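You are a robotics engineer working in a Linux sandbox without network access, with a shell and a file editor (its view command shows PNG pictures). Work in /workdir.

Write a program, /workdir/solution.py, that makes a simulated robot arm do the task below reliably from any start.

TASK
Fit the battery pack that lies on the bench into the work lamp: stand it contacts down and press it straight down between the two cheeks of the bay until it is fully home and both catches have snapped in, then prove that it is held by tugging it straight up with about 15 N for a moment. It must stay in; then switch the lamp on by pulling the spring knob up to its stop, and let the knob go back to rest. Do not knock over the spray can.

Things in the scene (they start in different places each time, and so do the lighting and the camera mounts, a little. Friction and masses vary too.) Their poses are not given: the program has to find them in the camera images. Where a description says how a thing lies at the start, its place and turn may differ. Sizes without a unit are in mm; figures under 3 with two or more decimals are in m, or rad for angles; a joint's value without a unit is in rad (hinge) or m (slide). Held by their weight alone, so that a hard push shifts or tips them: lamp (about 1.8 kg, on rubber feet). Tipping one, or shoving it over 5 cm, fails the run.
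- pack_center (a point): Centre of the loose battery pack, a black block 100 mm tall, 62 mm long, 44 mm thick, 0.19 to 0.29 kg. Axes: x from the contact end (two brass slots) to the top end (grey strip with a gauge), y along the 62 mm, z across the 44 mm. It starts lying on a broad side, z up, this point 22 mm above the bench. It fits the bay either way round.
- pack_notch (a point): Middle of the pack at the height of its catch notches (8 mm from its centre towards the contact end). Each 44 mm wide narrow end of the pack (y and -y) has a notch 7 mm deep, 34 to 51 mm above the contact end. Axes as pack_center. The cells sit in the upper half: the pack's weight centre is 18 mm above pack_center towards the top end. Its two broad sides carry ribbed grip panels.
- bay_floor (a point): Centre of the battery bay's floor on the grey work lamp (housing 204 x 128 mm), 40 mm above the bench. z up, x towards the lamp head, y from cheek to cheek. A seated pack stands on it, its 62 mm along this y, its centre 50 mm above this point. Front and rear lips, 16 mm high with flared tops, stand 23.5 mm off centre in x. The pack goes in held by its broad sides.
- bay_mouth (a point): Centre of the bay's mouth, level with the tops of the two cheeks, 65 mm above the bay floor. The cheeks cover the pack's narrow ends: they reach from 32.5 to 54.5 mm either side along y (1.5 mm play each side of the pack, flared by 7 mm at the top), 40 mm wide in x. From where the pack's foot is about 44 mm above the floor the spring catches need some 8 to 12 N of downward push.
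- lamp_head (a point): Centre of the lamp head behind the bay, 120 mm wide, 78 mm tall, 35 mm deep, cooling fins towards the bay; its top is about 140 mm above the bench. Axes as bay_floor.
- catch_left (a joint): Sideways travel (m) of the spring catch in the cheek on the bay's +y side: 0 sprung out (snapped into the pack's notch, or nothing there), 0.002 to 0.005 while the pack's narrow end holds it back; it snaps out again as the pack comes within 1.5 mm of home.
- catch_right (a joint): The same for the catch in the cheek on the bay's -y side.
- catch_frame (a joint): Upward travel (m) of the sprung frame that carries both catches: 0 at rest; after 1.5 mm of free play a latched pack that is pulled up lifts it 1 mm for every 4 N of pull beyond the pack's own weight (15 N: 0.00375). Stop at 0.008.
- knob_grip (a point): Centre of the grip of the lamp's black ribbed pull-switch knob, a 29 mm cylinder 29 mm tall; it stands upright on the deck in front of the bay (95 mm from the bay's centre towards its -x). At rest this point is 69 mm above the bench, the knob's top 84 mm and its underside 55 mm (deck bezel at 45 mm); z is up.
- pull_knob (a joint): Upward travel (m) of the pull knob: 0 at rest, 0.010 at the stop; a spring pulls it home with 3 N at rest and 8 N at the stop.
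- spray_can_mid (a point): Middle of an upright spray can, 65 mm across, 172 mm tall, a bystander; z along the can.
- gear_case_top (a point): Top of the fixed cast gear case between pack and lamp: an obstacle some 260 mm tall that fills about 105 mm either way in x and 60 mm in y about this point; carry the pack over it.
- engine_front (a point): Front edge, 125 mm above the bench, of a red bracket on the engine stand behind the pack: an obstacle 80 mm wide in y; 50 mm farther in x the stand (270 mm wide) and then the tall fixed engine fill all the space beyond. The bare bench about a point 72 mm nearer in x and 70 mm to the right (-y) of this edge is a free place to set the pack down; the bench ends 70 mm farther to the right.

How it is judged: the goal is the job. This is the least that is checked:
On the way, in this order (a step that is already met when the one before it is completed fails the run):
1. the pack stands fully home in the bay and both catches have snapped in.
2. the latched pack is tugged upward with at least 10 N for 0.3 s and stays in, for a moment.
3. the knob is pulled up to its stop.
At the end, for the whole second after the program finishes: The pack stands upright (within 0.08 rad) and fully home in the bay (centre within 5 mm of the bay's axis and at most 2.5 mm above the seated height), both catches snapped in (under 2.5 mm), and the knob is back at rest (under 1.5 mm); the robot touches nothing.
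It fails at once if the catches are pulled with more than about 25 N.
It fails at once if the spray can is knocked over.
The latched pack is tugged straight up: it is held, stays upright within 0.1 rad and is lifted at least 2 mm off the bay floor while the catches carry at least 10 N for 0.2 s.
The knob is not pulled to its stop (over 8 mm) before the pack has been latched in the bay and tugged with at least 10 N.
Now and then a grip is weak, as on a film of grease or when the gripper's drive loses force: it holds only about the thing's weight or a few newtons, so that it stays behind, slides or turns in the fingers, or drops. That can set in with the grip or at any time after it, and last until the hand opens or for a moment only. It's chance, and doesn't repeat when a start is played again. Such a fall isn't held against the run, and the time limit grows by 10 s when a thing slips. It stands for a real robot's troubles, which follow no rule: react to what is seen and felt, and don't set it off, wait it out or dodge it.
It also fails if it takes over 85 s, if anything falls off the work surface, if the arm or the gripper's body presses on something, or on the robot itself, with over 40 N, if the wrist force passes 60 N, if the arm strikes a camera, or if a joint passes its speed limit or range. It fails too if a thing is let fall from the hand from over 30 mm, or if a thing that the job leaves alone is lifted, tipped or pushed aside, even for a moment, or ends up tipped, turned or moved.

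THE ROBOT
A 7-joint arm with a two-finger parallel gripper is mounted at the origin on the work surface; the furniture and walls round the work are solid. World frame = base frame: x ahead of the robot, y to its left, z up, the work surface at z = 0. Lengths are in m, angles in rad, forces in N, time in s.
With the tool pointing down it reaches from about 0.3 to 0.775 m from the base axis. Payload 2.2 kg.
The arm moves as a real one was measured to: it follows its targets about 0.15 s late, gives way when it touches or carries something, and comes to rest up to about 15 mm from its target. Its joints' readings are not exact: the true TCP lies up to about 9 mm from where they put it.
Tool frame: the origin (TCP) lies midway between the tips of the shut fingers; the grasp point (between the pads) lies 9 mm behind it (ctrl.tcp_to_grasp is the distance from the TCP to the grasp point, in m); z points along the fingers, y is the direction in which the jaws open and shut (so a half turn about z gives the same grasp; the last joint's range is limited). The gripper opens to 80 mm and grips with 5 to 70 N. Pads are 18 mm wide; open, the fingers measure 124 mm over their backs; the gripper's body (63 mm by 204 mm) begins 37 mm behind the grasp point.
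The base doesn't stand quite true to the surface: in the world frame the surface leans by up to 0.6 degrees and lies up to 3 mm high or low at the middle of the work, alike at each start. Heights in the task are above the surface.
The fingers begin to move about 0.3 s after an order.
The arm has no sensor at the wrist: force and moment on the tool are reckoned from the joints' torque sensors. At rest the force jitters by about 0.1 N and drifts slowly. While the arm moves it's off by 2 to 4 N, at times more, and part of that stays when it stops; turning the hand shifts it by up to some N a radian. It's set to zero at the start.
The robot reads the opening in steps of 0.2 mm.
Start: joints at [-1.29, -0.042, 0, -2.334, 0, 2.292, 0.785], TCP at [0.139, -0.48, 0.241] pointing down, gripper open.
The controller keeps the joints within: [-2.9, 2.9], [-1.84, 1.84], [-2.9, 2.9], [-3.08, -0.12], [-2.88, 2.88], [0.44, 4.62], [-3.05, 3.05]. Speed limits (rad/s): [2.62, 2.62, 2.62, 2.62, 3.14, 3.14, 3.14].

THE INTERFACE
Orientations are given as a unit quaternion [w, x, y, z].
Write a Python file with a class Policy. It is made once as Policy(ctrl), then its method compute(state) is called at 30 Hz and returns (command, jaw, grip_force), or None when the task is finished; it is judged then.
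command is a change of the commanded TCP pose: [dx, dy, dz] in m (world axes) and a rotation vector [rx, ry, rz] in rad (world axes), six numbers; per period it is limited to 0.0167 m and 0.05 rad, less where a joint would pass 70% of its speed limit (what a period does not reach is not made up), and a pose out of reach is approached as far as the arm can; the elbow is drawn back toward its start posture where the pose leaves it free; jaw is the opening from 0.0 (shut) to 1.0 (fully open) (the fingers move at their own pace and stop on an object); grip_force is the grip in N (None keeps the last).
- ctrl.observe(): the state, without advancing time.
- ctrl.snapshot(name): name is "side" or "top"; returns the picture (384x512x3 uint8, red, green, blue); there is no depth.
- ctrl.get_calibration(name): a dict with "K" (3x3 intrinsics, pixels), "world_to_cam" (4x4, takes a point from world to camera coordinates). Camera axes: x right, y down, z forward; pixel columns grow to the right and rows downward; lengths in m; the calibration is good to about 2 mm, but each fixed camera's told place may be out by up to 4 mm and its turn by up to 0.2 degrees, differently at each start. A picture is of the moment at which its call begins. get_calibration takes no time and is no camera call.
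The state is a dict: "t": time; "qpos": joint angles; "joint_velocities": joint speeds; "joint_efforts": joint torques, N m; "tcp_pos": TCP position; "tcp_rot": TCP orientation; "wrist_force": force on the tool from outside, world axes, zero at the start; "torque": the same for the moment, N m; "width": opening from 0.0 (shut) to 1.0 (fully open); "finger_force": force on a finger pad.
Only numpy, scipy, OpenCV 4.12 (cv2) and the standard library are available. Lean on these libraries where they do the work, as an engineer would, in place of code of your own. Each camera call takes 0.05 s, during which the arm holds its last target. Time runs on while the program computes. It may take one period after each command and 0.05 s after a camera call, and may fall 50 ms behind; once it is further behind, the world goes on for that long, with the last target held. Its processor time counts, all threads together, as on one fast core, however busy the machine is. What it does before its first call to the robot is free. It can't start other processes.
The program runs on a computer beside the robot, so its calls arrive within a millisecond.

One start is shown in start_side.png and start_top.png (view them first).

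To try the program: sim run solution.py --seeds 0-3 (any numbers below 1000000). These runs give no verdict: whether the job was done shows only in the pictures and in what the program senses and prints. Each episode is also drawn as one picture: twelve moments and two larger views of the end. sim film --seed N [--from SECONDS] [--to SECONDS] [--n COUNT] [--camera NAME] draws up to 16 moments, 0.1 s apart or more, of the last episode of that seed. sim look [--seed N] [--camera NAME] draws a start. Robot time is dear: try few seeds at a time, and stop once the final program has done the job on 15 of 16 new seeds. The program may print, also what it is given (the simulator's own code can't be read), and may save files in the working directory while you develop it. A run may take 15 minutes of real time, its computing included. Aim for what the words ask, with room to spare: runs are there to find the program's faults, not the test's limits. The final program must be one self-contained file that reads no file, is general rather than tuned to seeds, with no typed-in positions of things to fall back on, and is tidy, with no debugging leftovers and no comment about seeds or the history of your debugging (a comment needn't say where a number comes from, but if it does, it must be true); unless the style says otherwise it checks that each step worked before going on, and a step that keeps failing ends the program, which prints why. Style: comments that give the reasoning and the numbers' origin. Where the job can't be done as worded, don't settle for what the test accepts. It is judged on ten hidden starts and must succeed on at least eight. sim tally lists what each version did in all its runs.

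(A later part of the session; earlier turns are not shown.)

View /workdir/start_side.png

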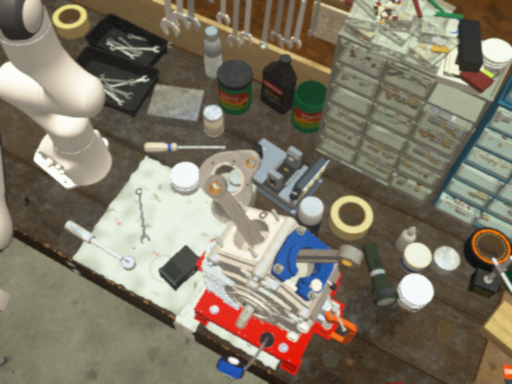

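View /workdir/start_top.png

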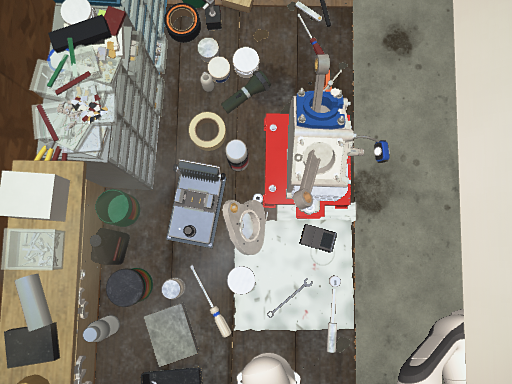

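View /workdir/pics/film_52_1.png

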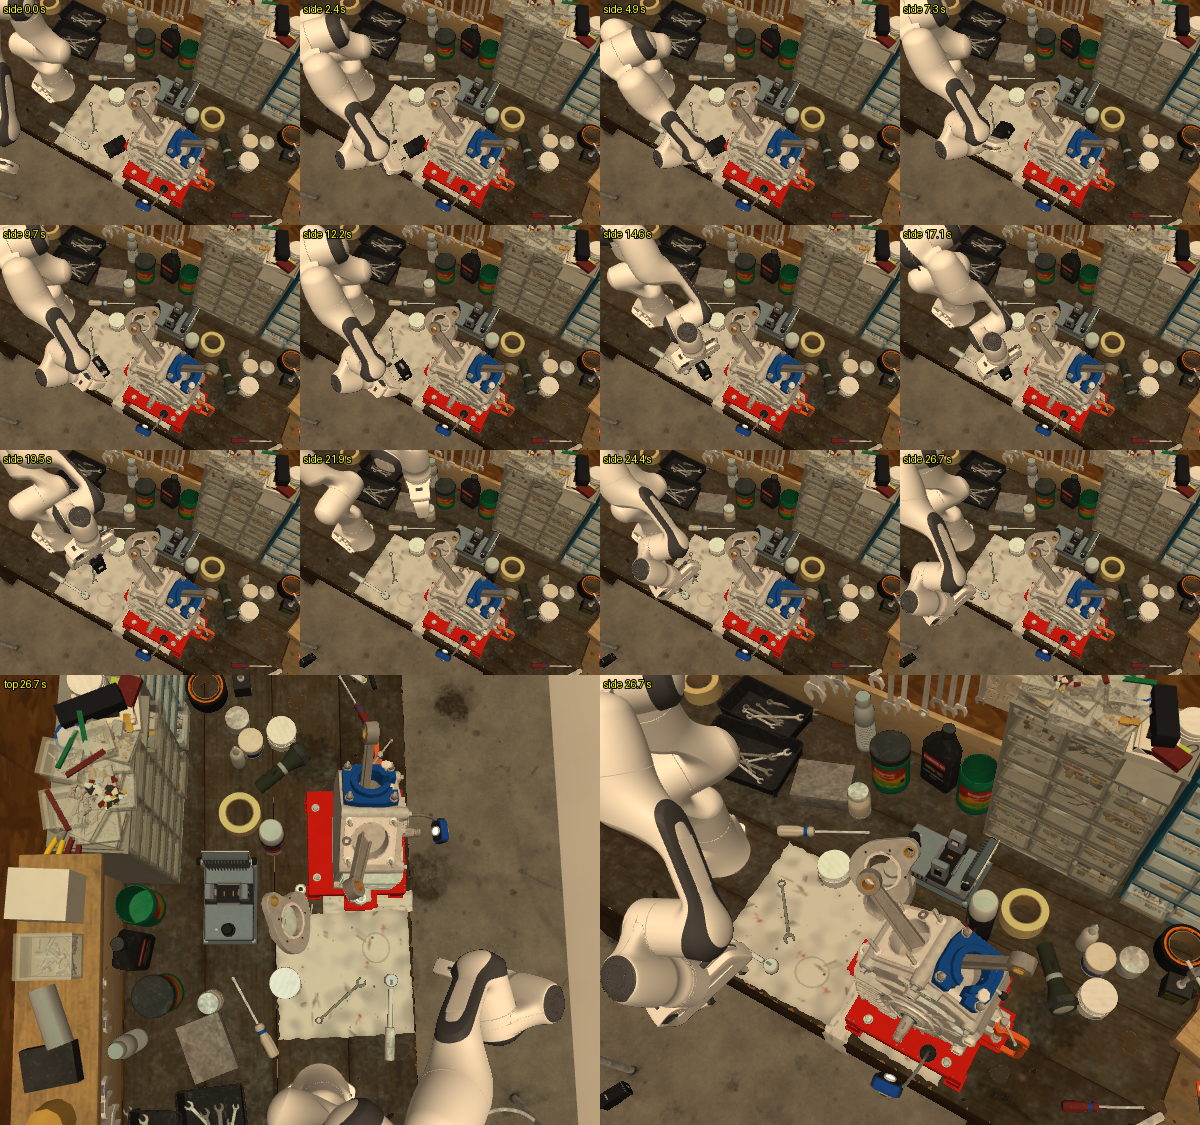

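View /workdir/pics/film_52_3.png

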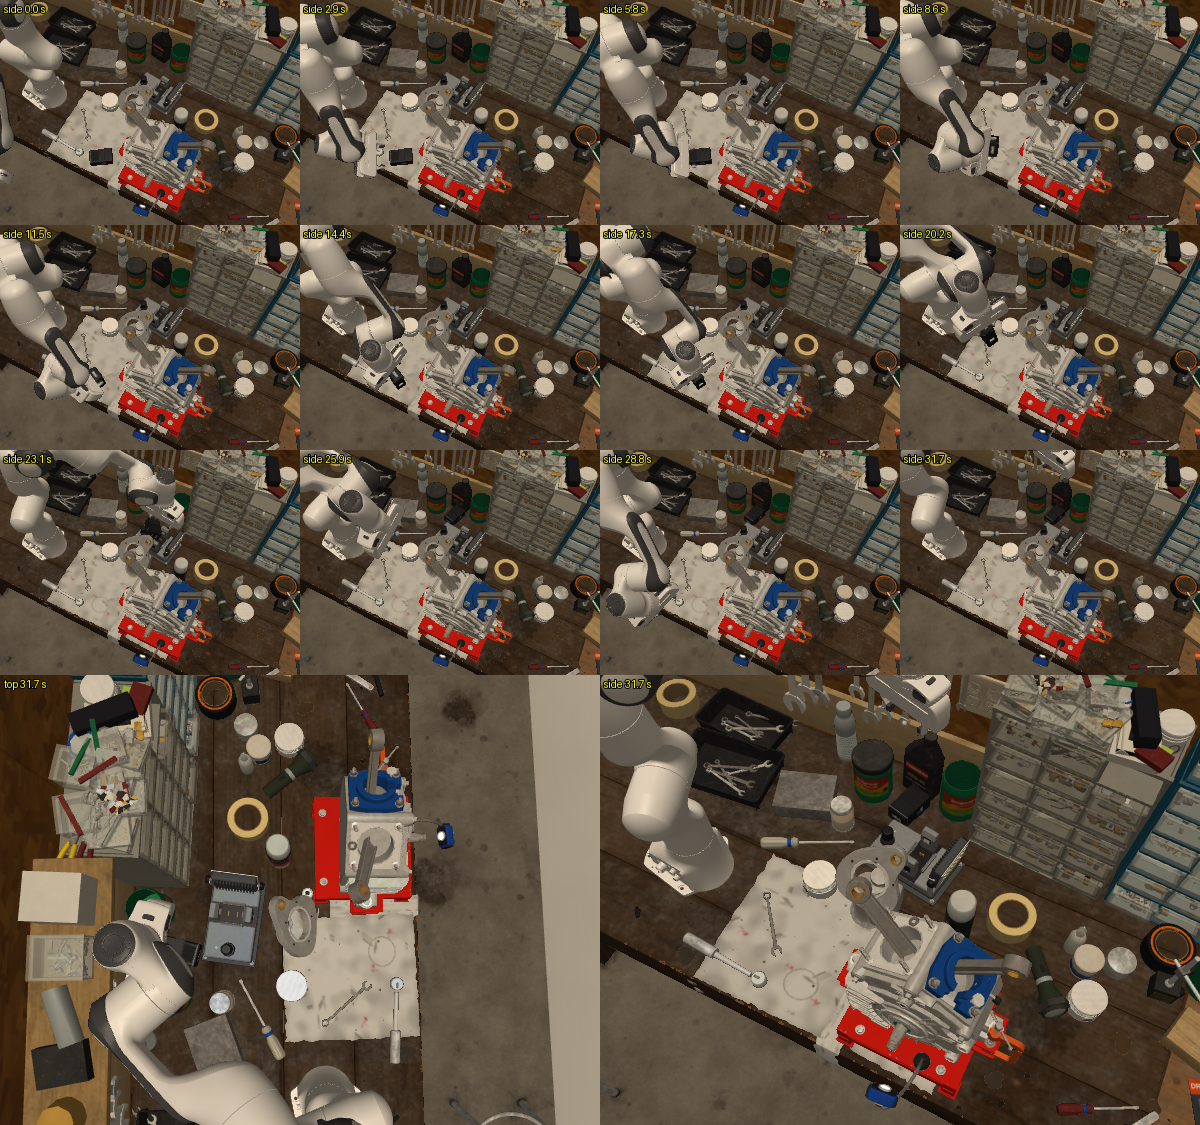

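```bash
cd /workdir; cat solution.py
```

```bash
cd /workdir; sed -n 330,760p solution.py
```

```text
"""Fit the battery pack into the work lamp, prove the latch, switch the lamp on.

The pack lies on a broad side but must go in held by its broad sides, so it is
gripped twice:

1. The hand leans 45 degrees over the pack's top end and takes its narrow ends.
   A half turn about the hand's own axis swaps "towards the hand" with "up", so
   the last joint alone stands the pack on its contacts. It is set down.
2. The hand takes the broad sides from above, carries the pack over the gear
   case, presses it home and tugs it. Then it pulls the knob.

Cameras and joint readings are each out by more than the bay's play. So the last
alignment before each tight move is relative, within one picture: finger pads
against the pack from above, the pack's notch against the lamp from the side.
The force reading shifts by up to 10 N as the hand turns, so it is only used as
a change from a reading taken shortly before, in the same posture.

Units are m, rad, N and s. Sizes are the task's, unless a comment says that they
were measured.
"""
import collections
import itertools

import cv2
import numpy as np
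from scipy.ndimage import convolve1d
from scipy.spatial.transform import Rotation

DT = 1 / 30
UP = np.array([0.0, 0.0, 1.0])

# Pack frame: x from the contacts to the top end, y along 62 mm, z across 44 mm.
PACK_HALF = np.array([0.050, 0.031, 0.022])
PACK_CORNERS = np.array(list(itertools.product((-1, 1), repeat=3))) * PACK_HALF
# The pack's axes at rest and unturned, as columns.
ON_BROAD_SIDE = np.eye(3)
ON_NARROW_END = np.array([[1.0, 0, 0], [0, 0, -1], [0, 1, 0]])
STANDING = np.array([[0.0, 0, -1], [0, 1, 0], [1, 0, 0]])
# A notch (from 34 mm up, 7 mm deep) shows as a white patch on the standing pack.
# Its centre appears 2.5 mm above the notch's floor (measured by seating the pack).
NOTCH_HEIGHT, NOTCH_OUT = 0.034 + 0.0025, 0.031 - 0.0035

# Lamp frame: origin on the bench under the bay, axes as bay_floor.
BAY_FLOOR = 0.040
CHEEK_HEIGHT = 0.065
FLARE_FOOT = 0.052  # where the cheeks' flare ends (measured); the pack can hang up here
KNOB = np.array([-0.095, 0.0, 0.069])
KNOB_WIDTH = 0.029

# From engine_front to where the pack is turned and stood: the free place, 25 mm
# nearer the robot so that the still level pack stays out from under the bracket.
TO_FREE_PLACE = np.array([-0.072 - 0.025, -0.070, 0.0])

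JAW_SPAN = 0.080
GRIP_FORCE = 60.0
ROLL_LEAN = np.pi / 4
# While rolling, the hand leans out over the bench's right edge, square to the
# arm. There is room there, and the wrist is far from its limits.
ROLL_HEADING = np.radians(-115)
# TCP height over the foot of the standing pack: pads on the grip panels, 19 mm
# below the top. The gripper's body then passes 18 mm above the lamp head.
HOLD_HEIGHT = 0.072
# Gear case 260 mm + hanging pack + 45 mm to spare.
CARRY_HEIGHT = 0.260 + HOLD_HEIGHT + 0.045

PRESS_FORCE = 20.0  # the catches need up to 12 N
# A 15 N tug lifts the latched pack 1.5 mm + 15 N at 4 N/mm.
TUG_FORCE, TUG_LIFT = 15.0, 0.00525
PACK_WEIGHT = 2.4  # middle of its range


class Setback(Exception):
    """A step did not work; looking again and repeating it may."""


class GiveUp(Exception):
    """The job cannot go on."""


# ------------------------------------------------------------------ geometry

def turn(vector):
    return Rotation.from_rotvec(vector).as_matrix()


def level(angle):
    """Horizontal unit vector with this heading."""
    return np.array([np.cos(angle), np.sin(angle), 0.0])


def heading_of(vector):
    return np.arctan2(vector[1], vector[0])


def nearest(angle, to, period):
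    """The angle, give or take whole periods, that is nearest to `to`."""
    return angle + period * np.round((to - angle) / period)


def hand_pose(position, jaw_heading, lean=0.0, lean_heading=0.0):
    """A hand pose as six numbers: TCP, tilt (x, y) and heading of the jaw axis.

    The heading is not wrapped, so a straight line between two poses also says
    which way round the last joint goes.
    """
    tilt = lean * np.cross(UP, level(lean_heading))
    return np.r_[position, tilt[:2], jaw_heading]


def hand_axes(pose):
    jaw = level(pose[5])
    return turn([pose[3], pose[4], 0.0]) @ np.c_[np.cross(UP, jaw), jaw, -UP]


def shifted(pose, by):
    return pose + np.r_[by, 0.0, 0.0, 0.0]


def at_height(pose, z):
    return shifted(pose, (z - pose[2]) * UP)


def centred_heading(position):
    """Jaw heading at which the last joint of the upright hand is at zero.

    In the start pose the joint is at pi/4 and the jaws are square to the arm.
    """
    return heading_of(position) - np.pi / 4


def is_standing(axes):
    return axes[2, 0] > 0.5


def half_extent(axes, direction):
    """Half the pack's size along a direction."""
    return abs(direction @ axes) @ PACK_HALF


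# -------------------------------------------------------------------- vision

class View:
    """One picture with its calibration."""

    def __init__(self, rgb, calibration):
        self.rgb = np.asarray(rgb, np.float32)
        self.grey = self.rgb.mean(axis=2)
        world_to_cam = np.asarray(calibration["world_to_cam"])
        self.matrix = np.asarray(calibration["K"]) @ world_to_cam[:3, :3]
        self.eye = -world_to_cam[:3, :3].T @ world_to_cam[:3, 3]

    def project(self, points):
        pixels = (np.asarray(points) - self.eye) @ self.matrix.T
        return pixels[..., :2] / pixels[..., 2:]

    def on_plane(self, pixel, point, normal=UP):
        """Where the pixel's ray meets the plane through `point`."""
        ray = np.linalg.solve(self.matrix, [*pixel, 1.0])
        return self.eye + ray * ((point - self.eye) @ normal) / (ray @ normal)

    def plan(self, image, z, cell):
        """The arm's work area at height z as a map, and the map's points."""
        x, y = np.mgrid[0.2:0.8:cell, -0.35:0.5:cell]
        points = np.stack([x, y, np.full_like(x, z)], axis=-1)
        return sample(image, self.project(points)), points

    def darkness(self, empty):
        """How much each pixel differs from `empty`, where it is now dark.

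        The exposure follows the arm by a few percent, so it is matched first.
        The pack is under 0.6 of the cloth's brightness in every light seen.
        """
        gain = np.median(empty.grey[::4, ::4] / self.grey[::4, ::4].clip(1))
        change = abs(self.rgb * np.float32(gain) - empty.rgb).max(axis=2)
        dark = self.grey < 0.68 * np.percentile(self.grey[::4, ::4], 97)
        return change, (change > 15) & dark


def sample(image, pixels):
    pixels = np.asarray(pixels, np.float32)
    return cv2.remap(image, pixels[..., 0], pixels[..., 1], cv2.INTER_LINEAR,
                     borderMode=cv2.BORDER_REPLICATE)


def window(image, centre, radius):
    """The square of pixels round `centre`, and its top left pixel."""
    centre = np.round(centre)
    size = (2 * radius + 1,) * 2
    patch = cv2.getRectSubPix(image.astype(np.float32, copy=False), size, tuple(centre))
    return patch, centre - radius


def disc(size):
    return cv2.getStructuringElement(cv2.MORPH_ELLIPSE, (size, size))


def paint_hull(image, pixels, value):
    """Fill the convex hull of the pixels, to 1/16 pixel."""
    hull = cv2.convexHull(np.round(16 * pixels).astype(np.int32))
    return cv2.fillConvexPoly(image, hull, value, shift=4)


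def edge_offsets(image, pixels, normals, reach):
    """Along each normal: distance to the steepest rise, and the rise per pixel."""
    steps = np.arange(-reach - 1, reach + 1.01, 0.25)
    profiles = sample(image, pixels[:, None] + steps[:, None] * normals[:, None])
    profiles = cv2.GaussianBlur(profiles, (9, 1), 1.6)
    rise = profiles[:, 6:-2] - profiles[:, 2:-6]
    rows, best = np.arange(len(pixels)), rise[:, 1:-1].argmax(axis=1) + 1
    before, peak, after = (rise[rows, best + k] for k in (-1, 0, 1))
    vertex = 0.5 * (before - after) / np.minimum(before - 2 * peak + after, -1e-6)
    is_peak = (peak >= before) & (peak >= after)
    return steps[4:-4][best] + 0.25 * vertex.clip(-0.5, 0.5), peak * is_peak


def fit_edges(view, image, edges, origin, axes, contrast, turning=True):
    """Slide (and turn) a body on the bench until its edges lie on the picture's.

    `edges(view, origin, axes)` gives points on the edges and their normals in
    the picture, dark to bright. Hidden edges drop out by the robust weights.
    Returns the pose and the share of the edge points that fit.
    """
    for reach in (5, 4, 3, 2, 1.5, 1.5):
        points, normals = edges(view, origin, axes)
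        pixels = view.project(points)
        offsets, rise = edge_offsets(image, pixels, normals, reach)
        trust = np.clip(rise / contrast - 0.5, 0, 1)
        motions = [[1e-3, 0, 0], [0, 1e-3, 0], 1e-2 * turning * np.cross(UP, points - origin)]
        slopes = np.stack([((view.project(points + m) - pixels) * normals).sum(axis=1)
                           for m in motions], axis=1)
        change = np.zeros(3)
        for scale in (reach, reach / 2, 0.6, 0.5):
            weights = trust / (1 + ((offsets - slopes @ change) / scale) ** 2) ** 2
            weighted = slopes.T * weights
            change = np.linalg.solve(weighted @ slopes + 0.004 * np.eye(3), weighted @ offsets)
        origin = origin + 1e-3 * np.r_[change[:2], 0.0]
        axes = turn(1e-2 * change[2] * UP) @ axes
    return origin, axes, np.mean((trust > 0.3) & (abs(offsets - slopes @ change) < 0.7))


def find_engine_front(top):
    """The near edge of the largest red thing, the stand with its bracket."""
    red, green, blue = np.moveaxis(top.rgb, 2, 0)
    mask = ((red > 1.6 * green) & (red > 1.6 * blue) & (red > 100)).astype(np.uint8)
    mask = cv2.morphologyEx(mask, cv2.MORPH_OPEN, disc(3))
    # The engine's rod can cut the bracket off the stand in the picture.
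    count, labels, stats, _ = cv2.connectedComponentsWithStats(cv2.dilate(mask, disc(15)))
    if count < 2:
        raise GiveUp("the red engine stand is not in the picture")
    stand = mask * (labels == 1 + stats[1:, cv2.CC_STAT_AREA].argmax())
    plan, points = top.plan(stand.astype(np.float32), 0.125, 0.002)
    points = points[plan > 0.5]
    front = points[:, 0].min()
    edge = points[points[:, 0] < front + 0.014, 1]
    if not 0.06 < np.ptp(edge) < 0.10:
        raise GiveUp("the engine stand's 80 mm bracket was not found")
    return np.array([front, (edge.min() + edge.max()) / 2, 0.0])


# Edges of the lamp in mm, measured on the mean of twenty pictures: the two ends
# and the direction of the brighter side. From the side the cheeks and lips hide
# or shift the second group.
LAMP_EDGES_ANY_VIEW = [
    ((-121.5, -55, 40), (-121.5, 55, 40), (1, 0)),  # deck, front
    ((-115, 63, 40), (-35, 63, 40), (0, -1)),  # deck, left
    ((-15, 54, 105), (15, 54, 105), (0, -1)),  # cheek tops, outer edges
    ((-15, -54, 105), (15, -54, 105), (0, 1)),
    ((-19.5, 42, 105), (-19.5, 51, 105), (1, 0)),  # left cheek top, front
    ((23.5, -22, 52), (23.5, 22, 52), (1, 0)),  # rear lip
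]
LAMP_EDGES_FROM_ABOVE = LAMP_EDGES_ANY_VIEW + [
    ((-115, -63, 40), (-35, -63, 40), (0, 1)),  # deck, right
    ((-28, 38, 40), (-28, 58, 40), (-1, 0)),  # dark band across the deck
    ((-28, -38, 40), (-28, -58, 40), (-1, 0)),
    ((28, -38, 40), (28, -58, 40), (1, 0)),
    ((-19.5, -42, 105), (-19.5, -51, 105), (1, 0)),  # right cheek top, front
    ((-23.5, -22, 52), (-23.5, 22, 52), (-1, 0)),  # front lip
]


def lamp_edges(segments):
    """An `edges` function for fit_edges, with a point about every pixel."""
    runs = [np.linspace(a, b, int(np.linalg.norm(np.subtract(a, b)) / 2.5) + 1) / 1000
            for a, b, _ in segments]
    bright = np.concatenate([np.tile([*s[2], 0.0], (len(r), 1)) for s, r in zip(segments, runs)])
    local = np.concatenate(runs)

    def edges(view, origin, axes):
        points, across = origin + local @ axes.T, 1e-3 * bright @ axes.T
        pixels = view.project(points)
        along = view.project(points + np.cross(UP, across)) - pixels
        normals = along[:, ::-1] * [1, -1] / np.linalg.norm(along, axis=1, keepdims=True)
        side = (normals * (view.project(points + across) - pixels)).sum(axis=1, keepdims=True)
        return points, normals * np.sign(side)

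    return edges


def lamp_template(x, y):
    """Zero-mean picture of the lamp: light deck; dark bay, knob and bench."""
    dark = ((abs(x) < 0.024) & (abs(y) < 0.030)) | (np.hypot(x - KNOB[0], y) < 0.018)
    deck = (abs(y) < 0.062) & (x > -0.121) & (x < 0.06) & (abs(x) > 0.03) & ~dark
    bench = (abs(y) < 0.085) & (x > -0.142) & (x < 0.06) & ((abs(y) > 0.072) | (x < -0.130))
    shade = 3.0 * dark + bench
    return (deck / deck.sum() - shade / shade.sum()).astype(np.float32)


def find_lamp(top, side):
    """The lamp's axes, and its origin as each of the two cameras has it."""
    cell = 0.004
    # Clipped, so that white clutter scores no better than the grey deck.
    plan, points = top.plan(np.log(top.grey.clip(50, 190)), BAY_FLOOR, cell)
    x, y = np.mgrid[-42:43, -42:43] * cell
    matches = []
    for yaw in np.radians(np.arange(-60, 61, 4)):
        c, s = np.cos(yaw), np.sin(yaw)
        score = cv2.filter2D(plan, -1, lamp_template(c * x + s * y, c * y - s * x),
                             borderType=cv2.BORDER_REPLICATE)
        _, best, _, (column, row) = cv2.minMaxLoc(score)
        matches.append((best, yaw, points[row, column] * [1, 1, 0]))
    _, yaw, origin = max(matches, key=lambda match: match[0])
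    origin, axes, fit = fit_edges(top, top.grey, lamp_edges(LAMP_EDGES_FROM_ABOVE),
                                  origin, turn(yaw * UP), 12)
    side_origin, _, side_fit = fit_edges(side, side.grey, lamp_edges(LAMP_EDGES_ANY_VIEW),
                                         origin, axes, 10, turning=False)
    if fit < 0.55 or side_fit < 0.4:
        raise GiveUp(f"the lamp was not found (edges fit {fit:.0%} and {side_fit:.0%})")
    return axes, origin, side_origin


def pack_pixels(view, centre, axes):
    return view.project(centre + PACK_CORNERS @ axes.T)


def pack_edges(view, centre, axes):
    """The pack's outline, for fit_edges."""
    corners, pixels = centre + PACK_CORNERS @ axes.T, pack_pixels(view, centre, axes)
    hull = cv2.convexHull(pixels.astype(np.float32), returnPoints=False)[:, 0]
    points, normals = [], []
    for a, b in zip(hull, np.roll(hull, -1)):
        along = pixels[b] - pixels[a]
        length = np.linalg.norm(along)
        normal = along[::-1] * [1, -1] / length
        for share in np.arange(2, length - 2) / length:  # its corners are rounded
            points.append(corners[a] + share * (corners[b] - corners[a]))
            normals.append(normal * np.sign(normal @ (pixels[a] - pixels.mean(axis=0))))
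    return np.array(points), np.array(normals)


def pack_votes(mask):
    """+1 where a pixel looks like pack, -1 elsewhere; the white gauge is filled in."""
    return 2.0 * cv2.morphologyEx(mask.astype(np.float32), cv2.MORPH_CLOSE, disc(7)) - 1


def match_outline(view, votes, centre, axes, slack):
< truncated lines 356-847 >
...n(goal)

    def roll(self, centre, axes, face):
        """Roll the pack a quarter turn, so that the face with this heading ends up on top."""
        arm, out = self.arm, level(face)
        # 19 mm in from the two faces that meet at the palm: the whole pad is on
        # the pack, and their edge is 10 mm short of the palm.
        point = centre + (half_extent(axes, out) - 0.019) * out + (half_extent(axes, UP) - 0.019) * UP
        # If the gripper's far end would touch the engine stand, come in askew:
        # the open fingers allow 14 degrees, and square the pack up as they shut.
        for askew in np.radians(np.arange(0, 15, 2)):
            grasp = self.grasp_pose(point, face - askew - np.pi / 2, ROLL_LEAN, face - askew)
            if self.engine_clearance(grasp) > 0.008:
                break
        yield from self.reach_and_grip(grasp, 2 * half_extent(axes, np.cross(UP, out)), see_pads=True)
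        squared = turn(-askew * UP)
        in_hand = hand_axes(grasp).T @ np.c_[squared @ (centre - point), squared @ axes]

        # The far end may lie under the bracket, so it is drawn out before it is
        # lifted. At 115 mm the gripper's lower end passes 70 mm over the bench.
        drawn = hand_pose(self.free_place + 0.05 * UP, ROLL_HEADING - np.pi / 2, ROLL_LEAN, ROLL_HEADING)
        lifted = at_height(drawn, 0.115)
        # This way round the pack swings towards the robot, away from the engine.
        turned = lifted + [0, 0, 0, 0, 0, np.pi]
        yield from self.lift_off()
        yield from arm.move(drawn, lifted, turned, speed=0.15)
        yield from arm.wait(0.2)

        twist = self.twist_in_hand(in_hand)
        if abs(twist) < np.radians(12):  # it rights itself from up to 18 degrees
            twist = 0.0
        else:
            self.report(f"the pack has turned {np.degrees(twist):.0f} degrees in the fingers")
        # Lean so that a face is down: the wanted one, if the hand can lean so far
        # and keep clear of the gear case and the bench.
        lean = np.clip(nearest(ROLL_LEAN - twist, 0.35, np.pi / 2), -0.4, 1.1)
        goal = self.grasp_pose(self.free_place, turned[5], lean, ROLL_HEADING)
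        held = turn(twist * np.cross(UP, level(ROLL_HEADING))) @ hand_axes(goal) @ in_hand
        yield from self.put_down(shifted(goal, (half_extent(held[:, 1:], UP) - held[2, 0]) * UP))

    def twist_in_hand(self, in_hand):
        """How far the pack has turned between the pads, in the sense of the hand's lean.

        `in_hand` holds the pack's centre (from the pads' centre) and axes as
        gripped, in the tool frame. Silhouettes are tried in both cameras.
        """
        arm = self.arm
        pivot = arm.position + self.hand_error - self.ctrl.tcp_to_grasp * arm.axes[:, 2]
        body = np.mgrid[-0.035:0.035:2j, -0.102:0.102:2j, -0.25:-0.037:2j].reshape(3, -1).T
        # Gravity swings the foot away from the hand (positive). Swung the other
        # way it is hidden, so one angle stands for all of those.
        twists, scores = np.radians(np.r_[-15, 0:136:5]), 0.0
        hinge = np.cross(UP, level(ROLL_HEADING))
        for camera, empty in self.empty.items():
            view = self.look(camera)
            votes = pack_votes(view.darkness(empty)[1])
            paint_hull(votes, view.project(pivot + body @ arm.axes.T), 0)  # the hand may hide it
            poses = [turn(twist * hinge) @ arm.axes @ in_hand for twist in twists]
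            scores += np.array([match_outline(view, votes, pivot + pose[:, 0], pose[:, 1:], 4)[0]
                                for pose in poses])
        return twists[scores.argmax()]

    # Into the bay.

    def notch_error(self):
        """Where the side camera sees the held pack's notch, less where it should be.

        The height is taken from the joints. Returns None if no notch is seen.
        """
        arm, side = self.arm, self.look("side", frames=2)
        out = arm.axes[:, 0] * np.sign(arm.axes[:, 0] @ (side.eye - arm.position))
        notch = arm.position + (self.hold_height - NOTCH_HEIGHT) * arm.axes[:, 2] + NOTCH_OUT * out
        pixel = find_white_patch(side, notch, arm.axes[:, 1], 10)
        return None if pixel is None else side.on_plane(pixel, notch) - notch

    def pick_up(self, centre, axes):
        """Take the standing pack by its broad sides and make sure that it follows."""
        arm = self.arm
        jaws = nearest(heading_of(axes[:, 2]), centred_heading(centre), np.pi)
        grasp = hand_pose(centre * [1, 1, 0] + HOLD_HEIGHT * UP, jaws)
        if self.engine_clearance(grasp) < 0.003:
            raise GiveUp("the pack stands too near the engine to be gripped")
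        yield from self.reach_and_grip(grasp, 2 * PACK_HALF[2])
        self.hold_height = arm.position[2]
        before = self.notch_error()
        yield from self.lift_off()
        yield from arm.wait(0.15)
        after = self.notch_error()
        # 3 mm in the picture are about 8 mm of sliding down.
        if before is not None and (after is None or np.linalg.norm(after - before) > 0.003):
            raise Setback("the pack slides in the fingers")

    def over_bay(self, foot):
        """The pose with the held pack's foot this high over the bay floor."""
        jaws = nearest(heading_of(self.lamp_axes[:, 0]), centred_heading(self.lamp), np.pi)
        return hand_pose(self.bay + (BAY_FLOOR + foot + self.hold_height) * UP, jaws)

    def foot_height(self):
        return self.arm.position[2] - self.over_bay(0.0)[2]

    def line_up(self):
        """Centre the pack over the bay by the side camera."""
        yield from self.arm.wait(0.4)
        error = self.notch_error()
        if error is None:
            raise Setback("the pack's notch is not seen over the bay")
        # Aim 2 mm to the right: under load the foot slides off the ledge below
        # the right flare, but hangs up on the left one (measured).
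        self.bay[:2] = (self.lamp_from_side - error - 0.002 * self.lamp_axes[:, 1])[:2]

    def press(self, hanging):
        """Push the pack down until it has borne the full force for 0.2 s.

        `hanging` is the force reading with the pack hanging free in the fingers.
        """
        arm, firm = self.arm, 0
        for _ in range(round(6 / DT)):
            # Steering against a flare, a cheek or a lip would only shove the lamp.
            foot, push = self.foot_height(), arm.force[2] - hanging[2]
            free = self.lamp_axes.T[:int(foot > 0.018) + int(foot > FLARE_FOOT)] if push < 4 else ()
            yield from arm.push_step(hanging[2] + PRESS_FORCE + 2, free)
            firm = firm + 1 if push > PRESS_FORCE - 2 else 0
            if firm * DT > 0.2:
                return
        raise Setback("nothing resists the pack in the bay")

    def press_past_lips(self, hanging):
        """If the foot has stopped on a lip, sway it in x under a light load and press again."""
        arm, start, axis = self.arm, self.foot_height(), self.lamp_axes[:, 0]
        if start < 0.005:  # a lip stops it 7 to 13 mm short (measured)
            return
        self.report(f"the pack stops {start * 1000:.0f} mm short; swaying it")
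        yield from arm.relax()
        way, centre = 1, arm.position @ axis
        for _ in range(round(3.5 / DT)):
            # The lamp slides at about 9 N sideways (measured).
            resisted = way * (hanging - arm.force) @ axis > 6 and arm.force[2] < hanging[2] + 9
            if resisted or way * (arm.position @ axis - centre) > 0.005:
                way = -way
            yield from arm.push_step(hanging[2] + 6, sideways=0.018 * DT * way * axis)
            if self.foot_height() < start - 0.004:
                break
        yield from arm.relax()
        yield from self.press(hanging)

    def insert(self):
        """Carry the pack over the gear case and press it in between the cheeks."""
        arm, across = self.arm, self.lamp_axes[:, 1]
        self.bay = self.lamp - self.hand_error
        yield from self.travel(self.over_bay(CHEEK_HEIGHT + 0.030))
        yield from self.line_up()
        for _ in range(5):
            yield from arm.move(self.over_bay(CHEEK_HEIGHT + 0.020), speed=0.06, limit=35)
            hanging = yield from arm.wait(0.3)
            yield from self.press(hanging)
            if self.foot_height() < FLARE_FOOT - 0.005:
                break
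            # Go on the way the flare pushes. With no push, go right: a pack that
            # has slid down in the fingers looks further right than it is.
            self.report("the pack stops on a cheek; aiming anew")
            way = 1 if (arm.force - hanging) @ across > 1 else -1
            self.bay[:2] += ((arm.position - self.bay) @ across + way * 0.003) * across[:2]
            yield from arm.relax()
        else:
            raise GiveUp("the pack keeps landing on a cheek")
        yield from self.press_past_lips(hanging)
        yield from self.ease_off(hanging[2] + PACK_WEIGHT)
        self.bay[:2] = arm.position[:2]

    def ease_off(self, force):
        """Bring the push or pull back to `force`, within the 8 mm that the catches give."""
        arm, start = self.arm, self.arm.position[2]
        for _ in range(round(2 / DT)):
            if abs(arm.force[2] - force) < 2 or abs(arm.position[2] - start) > 0.008:
                break
            yield from arm.push_step(force)

    def tug(self, hanging):
        """Pull on the pack for 0.6 s; True if the catches held it.

        Compared with the catches' spring the force reading is up to 3 N high
        (measured), so within that margin the spring's travel is the gauge.
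        At 7.5 mm, 24 N by the spring, the pull ends whatever the reading says.
        """
        arm, held = self.arm, 0.0
        seated = arm.position[2]
        for _ in range(round(5 / DT)):
            pull = hanging - arm.force[2]
            if pull < -5:  # still pressed on the floor
                seated = arm.position[2]
            lift = arm.position[2] - seated
            if lift > 0.0075 or held > 0.6:
                break
            aim = np.clip(pull + 4000 * (TUG_LIFT - lift), TUG_FORCE - 1, TUG_FORCE + 3)
            held = held + DT if pull > aim - 2 and lift > 0.003 else 0.0
            yield from arm.push_step(hanging - aim, speed=0.035 if pull < 0 else 0.02)
        self.report(f"tug: {pull:.1f} N, lift {lift * 1000:.1f} mm")
        yield from self.ease_off(hanging + PACK_WEIGHT + 1)
        return held > 0.6

    def prove_latch(self, height):
        """Grip the pack anew where it stands in the bay, press it home and tug it.

        Letting go lets the pack settle square, which a tilt of a degree in the
        fingers prevents, and gives the force's zero in the posture of the tug.
        """
        arm, opening = self.arm, 2 * PACK_HALF[2] + 0.016  # the fingers clear the lamp head
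        self.hold_height = HOLD_HEIGHT
        for _ in range(4):
            latched = False
            try:
                yield from arm.open(opening)
                if abs(self.foot_height() - height) > 0.006:
                    yield from self.close_in(self.over_bay(height))
                hanging = (yield from arm.wait(0.3, ())) - PACK_WEIGHT * UP
                yield from arm.grip(2 * PACK_HALF[2])
                yield from self.press(hanging)
                yield from self.press_past_lips(hanging)
                self.bay[:2] = arm.position[:2]
                latched = yield from self.tug(hanging[2])
            except Setback as reason:
                self.report(reason)
            yield from arm.open(opening)
            yield from arm.relax()
            yield from arm.move(self.over_bay(0.095), speed=0.2)
            if latched:
                return
            height = self.height_in_bay()
            if height is None:
                raise GiveUp("the pack is not standing in the bay")
            # The picture is good to about 3 mm (measured).
            height = height if height > 0.005 else 0.0
            self.report("the latch is not proven; gripping anew")
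        raise GiveUp("the pack does not latch")

    # The switch.

    def pull_knob(self, rest, rise):
        """Pull the gripped knob to its stop and lower it again; True if it got there.

        The stop is 10 mm up, at 8 N, and little more lifts the lamp's front feet.
        So the pull ends once the travel is made and the force has grown by
        `rise` since the first millimetre, which sliding fingers cannot feign.
        """
        arm, start, at_stop, first = self.arm, self.arm.position[2], 0.0, 0.0
        for _ in range(round(5 / DT)):
            pull, lift = rest - arm.force[2], arm.position[2] - start
            if lift < 0.001:
                first = pull
            if at_stop > 0.3 or lift > 0.0135:
                break
            there = (lift > 0.0103 and pull > max(first + rise, 7.0)) or pull > 13
            at_stop = at_stop + DT if there else 0.0
            rate = 0.0 if there else 0.020 if lift < 0.007 else 0.007
            yield from arm.step(shifted(arm.pose, rate * DT * UP), ())
        self.report(f"knob: {pull:.1f} N, lift {lift * 1000:.1f} mm")
        for _ in range(round(2 / DT)):
            if arm.position[2] < start + 0.001 or arm.force[2] > rest + 3:
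                break
            yield from arm.step(shifted(arm.pose, -0.025 * DT * UP), ())
        return at_stop > 0.3 and lift > 0.009

    def switch_on(self):
        """Grip the knob from above and pull it, again if the fingers slide."""
        arm, opening = self.arm, KNOB_WIDTH + 0.030
        knob = self.bay + self.lamp_axes @ KNOB
        # The jaws lie across the lamp, or the gripper's body would strike the
        # pack. Up to 25 degrees more swing its right end clear of the gear case.
        across = heading_of(self.lamp_axes[:, 1])
        jaws = np.clip(np.radians(65), across - np.radians(25), across + np.radians(25))
        grasp = self.grasp_pose(knob, nearest(jaws, centred_heading(knob), np.pi))
        arm.jaw = opening / JAW_SPAN
        yield from arm.move(at_height(grasp, arm.pose[2]), shifted(grasp, 0.045 * UP))
        # From 1 mm to the stop the spring grows by 4.5 N. The reading ripples by
        # about 0.7 N (measured), so a repeat asks for a little less.
        for rise in (4.7, 4.2, 3.8, 3.8):
            done = False
            try:
                yield from arm.wait(0.2)
                rest = yield from self.close_in(grasp)
                yield from arm.grip(KNOB_WIDTH)
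                yield from arm.relax()
                done = yield from self.pull_knob(rest, rise)
            except Setback as reason:
                self.report(reason)
            yield from arm.open(opening)
            yield from arm.move(shifted(grasp, 0.045 * UP), speed=0.15)
            if done:
                yield from arm.wait(0.2)
                self.report("done")
                return
        raise GiveUp("the knob could not be pulled to its stop")
```

```text

def pack_pixels(view, centre, axes):
    return view.project(centre + PACK_CORNERS @ axes.T)


def pack_edges(view, centre, axes):
    """The pack's outline, for fit_edges."""
    corners, pixels = centre + PACK_CORNERS @ axes.T, pack_pixels(view, centre, axes)
    hull = cv2.convexHull(pixels.astype(np.float32), returnPoints=False)[:, 0]
    points, normals = [], []
    for a, b in zip(hull, np.roll(hull, -1)):
        along = pixels[b] - pixels[a]
        length = np.linalg.norm(along)
        normal = along[::-1] * [1, -1] / length
        for share in np.arange(2, length - 2) / length:  # its corners are rounded
            points.append(corners[a] + share * (corners[b] - corners[a]))
            normals.append(normal * np.sign(normal @ (pixels[a] - pixels.mean(axis=0))))
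    return np.array(points), np.array(normals)


def pack_votes(mask):
    """+1 where a pixel looks like pack, -1 elsewhere; the white gauge is filled in."""
    return 2.0 * cv2.morphologyEx(mask.astype(np.float32), cv2.MORPH_CLOSE, disc(7)) - 1


def match_outline(view, votes, centre, axes, slack):
    """Best vote for a pose's silhouette within `slack` pixels, and the pixel it is at."""
    pixel = view.project(centre)
    patch, _ = window(votes, pixel, 30 + slack)
    shape = paint_hull(np.zeros((61, 61), np.float32), pack_pixels(view, centre, axes) - pixel + 30, 1)
    _, score, _, place = cv2.minMaxLoc(cv2.matchTemplate(patch, shape, cv2.TM_CCORR))
    return score, np.round(pixel) + place - slack


def point_top_end(top, centre, axes):
    """Turn the pack's x axis, if need be, so that it points at the top end."""
    up = axes.T @ UP
    face = centre + half_extent(axes, UP) * UP

    def brightness(point, across):
        return sample(top.grey, top.project([point + np.linspace(-1, 1, 9)[:, None] * across])).mean()

    if abs(up[0]) > 0.5:  # on end: the gauge is over twice as bright as the case
        gauge, case = (brightness(face + z * axes[:, 2], 0.010 * axes[:, 1]) for z in (0, 0.014))
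        right = (gauge > 1.6 * case) == (up[0] > 0)
    else:  # lying: the grey strip, 44 mm from the centre, stands out (measured)
        across = 0.015 * np.cross(UP, axes[:, 0])
        strips = [brightness(face + end * 0.044 * axes[:, 0], across)
                  - brightness(face + end * 0.034 * axes[:, 0], across) for end in (1, -1)]
        right = strips[0] > strips[1]
    return axes if right else axes * [-1, -1, 1]


def find_pack(top, change, mask, rests, near, radius):
    """Centre and axes of the pack at rest on the bench, or None.

    `change` is high and `mask` is set where something dark is in the picture.
    """
    votes = pack_votes(mask)
    blobs, points = top.plan(cv2.blur(votes, (17, 17)), 0.04, 0.003)
    blobs[np.linalg.norm((points - near)[..., :2], axis=2) > radius] = -1
    for _ in range(4):  # dark parts of the arm make blobs too
        _, strength, _, (column, row) = cv2.minMaxLoc(blobs)
        if strength < 0.2:
            break
        cv2.circle(blobs, (column, row), 20, -1, -1)
        pixel, matches = top.project(points[row, column]), []
        for rest, yaw in itertools.product(rests, np.radians(np.arange(0, 180, 7.5))):
            height = half_extent(rest, UP) * UP
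            axes = turn(yaw * UP) @ rest
            score, place = match_outline(top, votes, top.on_plane(pixel, height), axes, 10)
            matches.append((score, top.on_plane(place, height), axes))
        _, centre, axes = max(matches, key=lambda match: match[0])
        centre, axes, fit = fit_edges(top, -change, pack_edges, centre, axes, 8)
        if fit > 0.65:
            return centre, point_top_end(top, centre, axes)
    return None


def without_pack(view, centre, axes):
    """Paint the pack out of a picture, which then shows the empty scene."""
    hole = paint_hull(np.zeros(view.grey.shape, np.uint8), pack_pixels(view, centre, axes), 1)
    filled = cv2.inpaint(view.rgb.round().astype(np.uint8), cv2.dilate(hole, disc(13)), 3,
                         cv2.INPAINT_TELEA)
    view.rgb = filled.astype(np.float32)
    view.grey = view.rgb.mean(axis=2)
    return view


def find_pads(top, scene, pads):
    """How far the two dark finger pads are seen from where they are expected.

    `scene` is the same view without the hand. Returns None if a pad is missing.
    """
    darker = np.clip((1 - top.grey / scene.grey.clip(1)) / 0.4 - 0.25, 0, 1)
    pixels = top.project(pads)
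    blurred = cv2.GaussianBlur(darker, (0, 0), 1.5)
    # 6 pixels, 17 mm, cover the errors of camera and arm together.
    both = np.minimum(*(window(blurred, pixel, 6)[0] for pixel in pixels))
    _, strength, _, place = cv2.minMaxLoc(both)
    if strength < 0.25:
        return None
    errors = []
    for pad, pixel in zip(pads, pixels):
        patch, corner = window(darker, np.round(pixel) + place - 6, 5)
        moments = cv2.moments(patch * disc(11))
        seen = corner + np.array([moments["m10"], moments["m01"]]) / moments["m00"]
        errors.append(top.on_plane(seen, pad) - pad)
    return np.mean(errors, axis=0)


def find_white_patch(view, point, along, radius):
    """Pixel of a white strip on the black pack near `point`, or None.

    Gauge and notch look alike; they are told apart by the way they run, `along`.
    """
    slant = heading_of(view.project(point + 0.01 * along) - view.project(point))
    patch, corner = window(view.grey, view.project(point), radius + 10)
    # Opening wipes out whatever is bright and under 7 pixels wide.
    ground = cv2.morphologyEx(patch, cv2.MORPH_OPEN, disc(7))
    relief = patch - ground
    count, labels, stats, centres = cv2.connectedComponentsWithStats(
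        (relief > 0.45 * ground.clip(60)).astype(np.uint8))
    best, best_contrast = None, 35.0
    for k in range(1, count):
        if stats[k, cv2.CC_STAT_AREA] < 8 or np.linalg.norm(centres[k] - radius - 10) > radius:
            continue
        blob = (labels == k).astype(np.uint8)
        rim = cv2.dilate(blob, disc(5)) > cv2.dilate(blob, disc(3))
        contrast = patch[blob > 0].max() - np.percentile(patch[rim], 70)
        moments = cv2.moments(blob * (relief - 0.4 * relief[blob > 0].max()).clip(0))
        runs = 0.5 * np.arctan2(2 * moments["mu11"], moments["mu20"] - moments["mu02"])
        if contrast > best_contrast and abs(np.sin(runs - slant)) < 0.5:
            best = corner + np.array([moments["m10"], moments["m01"]]) / moments["m00"]
            best_contrast = contrast
    return best


# -------------------------------------------------------------------- motion

class Arm:
    """Moves the arm. The motions are generators of one command per period.

    Joint friction leaves the arm 5 to 10 mm off its target (measured), so the
    command is the wanted pose plus an integrated error.
    """

    LAG_PERIODS = 6  # from a command to the reading of it (measured: 0.2 s)
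    GAIN = 2.5  # 1/s, well inside what that lag allows

    def __init__(self, state):
        self.state = state
        self.jaw = 1.0
        self.held_width = None
        self.gripped_at = 0.0  # TCP height of the last grip
        self.pose = hand_pose(self.position, heading_of(self.axes[:, 1]))
        self.pose[5] = nearest(self.pose[5], centred_heading(self.pose), 2 * np.pi)
        self.past = collections.deque([self.pose] * self.LAG_PERIODS, self.LAG_PERIODS)
        self.unsent = np.zeros(6)

    @property
    def position(self):
        return np.array(self.state["tcp_pos"])

    @property
    def axes(self):
        return Rotation.from_quat(self.state["tcp_rot"], scalar_first=True).as_matrix()

    @property
    def force(self):
        return np.array(self.state["wrist_force"])

    @property
    def width(self):
        return self.state["width"] * JAW_SPAN

    def step(self, pose, free=np.eye(3)):
        """One period. Errors are corrected only along the rows of `free`, the
        directions in which nothing holds the hand."""
        if self.held_width is not None and abs(self.width - self.held_width) > 0.006:
            self.held_width = None
            raise Setback("the fingers lost their hold")
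        free, due = np.reshape(free, (-1, 3)), self.past[0]
        error = np.r_[free.T @ free @ (due[:3] - self.position),
                      Rotation.from_matrix(hand_axes(due) @ self.axes.T).as_rotvec()]
        change = np.r_[pose[:3] - self.pose[:3],
                       Rotation.from_matrix(hand_axes(pose) @ hand_axes(self.pose).T).as_rotvec()]
        self.unsent += change + self.GAIN * DT * error
        # What exceeds the controller's limits would be lost, so it is sent later.
        excess = max(np.linalg.norm(self.unsent[:3]) / 0.016, np.linalg.norm(self.unsent[3:]) / 0.049)
        command = self.unsent / max(excess, 1.0)
        self.unsent -= command
        self.pose = pose
        self.past.append(pose)
        yield command

    def wait(self, seconds, free=np.eye(3)):
        """Hold the pose; returns the mean force over the last 0.2 s."""
        forces = []
        for _ in range(round(seconds / DT)):
            yield from self.step(self.pose, free)
            forces.append(self.force)
        return np.mean(forces[-6:], axis=0)

    def relax(self):
        """Make where the arm is its target, so that it stops pushing."""
        yield from self.step(np.r_[self.position, self.pose[3:]], ())
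        self.past.extend([self.pose] * self.LAG_PERIODS)

    def move(self, *poses, speed=0.3, limit=22.0):
        """Pass through the poses, rounding the corners.

        A change of force over `limit` within half a second is a collision. In
        free motion the reading changes by up to about 10 N in that time (measured).
        """
        path = [self.pose]
        for goal in poses:
            leg = goal - path[-1]
            seconds = max(np.linalg.norm(leg[:3]) / speed, np.linalg.norm(leg[3:]) / 1.35, DT)
            path.extend(np.linspace(path[-1], goal, int(np.ceil(seconds / DT)) + 1)[1:])
        ramp = np.hanning(15)
        path = np.pad(path, ((6, 6), (0, 0)), mode="edge")
        forces = collections.deque([self.force], 15)
        for pose in convolve1d(path, ramp / ramp.sum(), axis=0, mode="nearest"):
            yield from self.step(pose)
            forces.append(self.force)
            if np.linalg.norm(forces[-1] - forces[0]) > limit:
                yield from self.relax()
                raise Setback("the hand ran into something")

    def lower_until_touch(self, floor):
        """Go down at 30 mm/s until the hand is pushed back, at most to `floor`."""
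        forces = collections.deque([self.force[2]], 20)
        # Against the last 0.7 s: the reading's own drift is slower than a touch.
        while self.position[2] > floor and self.force[2] - min(forces) < 4.5:
            forces.append(self.force[2])
            yield from self.step(shifted(self.pose, -0.030 * DT * UP), np.eye(3)[:2])
        yield from self.relax()

    def push_step(self, force, free=(), sideways=0.0, speed=0.035):
        """One period of moving up or down so that the upward force reads `force`.

        The arm gives about 0.75 mm/N (measured), so 3 mm/s per N settles in a
        few tenths of a second without overshoot.
        """
        rate = np.clip(0.003 * (self.force[2] - force), -speed, speed)
        yield from self.step(shifted(self.pose, rate * DT * UP + sideways), free)

    def grip(self, width):
        """Shut the fingers on something of this width."""
        self.jaw = 0.0
        yield from self.wait(0.4, ())
        for _ in range(30):
            before = self.width
            yield from self.wait(2 * DT, ())
            if abs(self.width - before) < 0.0005 and self.state["finger_force"] > 1:
                break
        yield from self.wait(0.1, ())
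        if abs(self.width - width) > 0.004:
            raise Setback(f"the fingers shut to {self.width * 1000:.0f} mm, not {width * 1000:.0f}")
        self.held_width, self.gripped_at = width, self.position[2]

    def open(self, width=JAW_SPAN):
        self.held_width = None
        self.jaw = width / JAW_SPAN
        for _ in range(45):
            if self.width > width - 0.004:
                break
            yield from self.wait(DT, ())


# ------------------------------------------------------------------- the job

class Policy:
    def __init__(self, ctrl):
        self.ctrl = ctrl
        self.arm = Arm(ctrl.observe())
        self.hand_error = np.zeros(3)  # TCP as the top camera sees it, less its reading
        self.hold_height = HOLD_HEIGHT  # TCP reading less the height of the held pack's foot
        self.engine = self.free_place = None
        self.lamp = self.lamp_axes = self.lamp_from_side = None
        self.bay = None  # the lamp's origin by the joint readings
        self.scene = None  # latest top view with the hand away from the pack
        self.empty = {}  # both views without the pack
        self.script = self.run()

    def compute(self, state):
        self.arm.state = state
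        try:
            return next(self.script), self.arm.jaw, GRIP_FORCE
        except StopIteration:
            return None
        except (GiveUp, Setback) as reason:
            print(f"Stopped at {state['t']:.1f} s: {reason}.")
            return None

    def report(self, text):
        print(f"{self.arm.state['t']:5.1f} s  {text}")

    def look(self, camera, frames=1):
        pictures = [self.ctrl.snapshot(camera) for _ in range(frames)]
        return View(np.mean(pictures, axis=0), self.ctrl.get_calibration(camera))

    def run(self):
        """The whole job. After any setback the pack is found anew and the step
        that suits how it now lies comes next."""
        pack = self.survey()
        height = None
        for _ in range(6):
            try:
                if not is_standing(pack[1]):
                    yield from self.stand_up(*pack)
                else:
                    yield from self.pick_up(*pack)
                    yield from self.insert()
                    break
            except Setback as reason:
                self.report(reason)
                yield from self.let_go()
                # Lost just over the bay, the pack may have dropped into it.
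                if np.linalg.norm((self.arm.position - self.lamp)[:2]) < 0.04:
                    height = self.height_in_bay()
                    if height is not None:
                        break
            pack = yield from self.look_for_pack()
        else:
            raise GiveUp("the pack could not be brought to the bay")
        yield from self.prove_latch(height or 0.0)
        yield from self.switch_on()

    # Finding things.

    def survey(self):
        """Find everything at the start, when the arm hides nothing."""
        top, side = self.look("top"), self.look("side", frames=2)
        self.engine = find_engine_front(top)
        self.free_place = self.engine + TO_FREE_PLACE
        self.lamp_axes, self.lamp, self.lamp_from_side = find_lamp(top, side)
        # Closing the picture with a disc wider than the pack leaves the cloth.
        cloth = cv2.morphologyEx(top.grey, cv2.MORPH_CLOSE, disc(35))
        pack = find_pack(top, cloth - top.grey, top.grey < 0.66 * cloth,
                         [ON_BROAD_SIDE], self.free_place, 0.15)
        if pack is None:
            raise GiveUp("the pack was not found in front of the engine")
        self.scene = View(top.rgb, self.ctrl.get_calibration("top"))
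        self.empty = {"top": without_pack(top, *pack), "side": without_pack(side, *pack)}
        return pack

    def see_pack(self, near, radius):
        """The pack on any of its faces, by what differs from the empty scene."""
        self.scene = top = self.look("top")
        return find_pack(top, *top.darkness(self.empty["top"]),
                         [ON_BROAD_SIDE, ON_NARROW_END, STANDING], near, radius)

    def look_for_pack(self):
        """Find the loose pack: where it was put down, else anywhere on the bench."""
        yield from self.arm.wait(0.2)
        # At its full lean the hand leaves the free place in view.
        if np.linalg.norm(self.arm.pose[3:5]) > 0.9 * ROLL_LEAN:
            pack = self.see_pack(self.free_place, 0.05)
            if pack is not None and is_standing(pack[1]):
                return pack
        aside = self.free_place + 0.16 * level(ROLL_HEADING) + 0.20 * UP
        jaws = np.clip(self.arm.pose[5], ROLL_HEADING - np.pi / 2, ROLL_HEADING)
        yield from self.travel(hand_pose(aside, jaws, ROLL_LEAN / 2, ROLL_HEADING))
        yield from self.arm.wait(0.3)
        pack = self.see_pack(self.free_place, 0.7)
        if pack is None:
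            raise GiveUp("the pack is not to be seen at rest on the bench")
        # The pack may have struck the lamp as it fell.
        self.lamp_axes, self.lamp, self.lamp_from_side = find_lamp(self.scene, self.look("side", 2))
        return pack

    def height_in_bay(self):
        """Height of the let-go pack's foot over the bay floor, or None if it isn't there.

        The cheeks fix the pack's y, so one view of its gauge gives the height.
        """
        side = self.look("side", frames=2)
        # The lamp may have been nudged since the start.
        lamp, _, fit = fit_edges(side, side.grey, lamp_edges(LAMP_EDGES_ANY_VIEW),
                                 self.lamp_from_side, self.lamp_axes, 10, turning=False)
        lamp = lamp if fit > 0.35 else self.lamp_from_side
        seated_top = lamp + (BAY_FLOOR + 2 * PACK_HALF[0]) * UP
        pixel = find_white_patch(side, seated_top + 0.022 * UP, self.lamp_axes[:, 1], 10)
        if pixel is None:
            return None
        x, _, height = (side.on_plane(pixel, seated_top, self.lamp_axes[:, 1]) - seated_top) @ self.lamp_axes
        # On a seated pack this reads 3 mm (measured).
        return height - 0.003 if abs(x) < 0.015 else None

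    # Getting about.

    def travel(self, goal):
        """Go to a pose; high up, if that means crossing the gear case or lamp."""
        arm = self.arm
        # The hand reaches 107 mm from the TCP, and the engine's rod overhangs as
        # far as the bracket does (measured).
        lane = self.engine[0] - 0.120
        # Up to 50 mm left of the bracket's middle the pack can go straight.
        beyond = [pose[1] > self.engine[1] + 0.05 for pose in (arm.pose, goal)]
        route = [at_height(pose, CARRY_HEIGHT) for pose in (arm.pose, goal)]
        if not any(beyond):
            route = []
        elif not all(beyond):
            # Keep to the lane until the rod is passed, 140 mm left of the bracket.
            near, far = route[beyond.index(False)], route[beyond.index(True)]
            near[:2] = lane, self.engine[1] - 0.01
            corner = near + min(0.15 / (far[1] - near[1]), 1) * (far - near)
            corner[0] = min(corner[0], lane)
            # The climb is straight up over the middle of the cloth, so that a
            # pack that slips is not thrown off the bench or against the engine.
            route = [at_height(near, 0.18), near, corner, far][::-1 if beyond[0] else 1]
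        yield from arm.move(*route, goal)

    def let_go(self):
        """Put down whatever is still held and draw the hand back along the fingers."""
        arm = self.arm
        if arm.held_width is not None:
            yield from arm.lower_until_touch(arm.gripped_at)
        yield from arm.open()
        yield from arm.move(shifted(arm.pose, -0.07 * hand_axes(arm.pose)[:, 2]))

    def grasp_pose(self, point, jaw_heading, lean=0.0, lean_heading=0.0):
        """The pose that puts the pads' centre on a point."""
        pose = hand_pose(point, jaw_heading, lean, lean_heading)
        return shifted(pose, self.ctrl.tcp_to_grasp * hand_axes(pose)[:, 2])

    def engine_clearance(self, pose):
        """Distance from the gripper's body to the bracket and the engine stand."""
        body = np.mgrid[-0.0315:0.0315:3j, -0.102:0.102:11j, -0.10:-0.046:3j].reshape(3, -1).T
```

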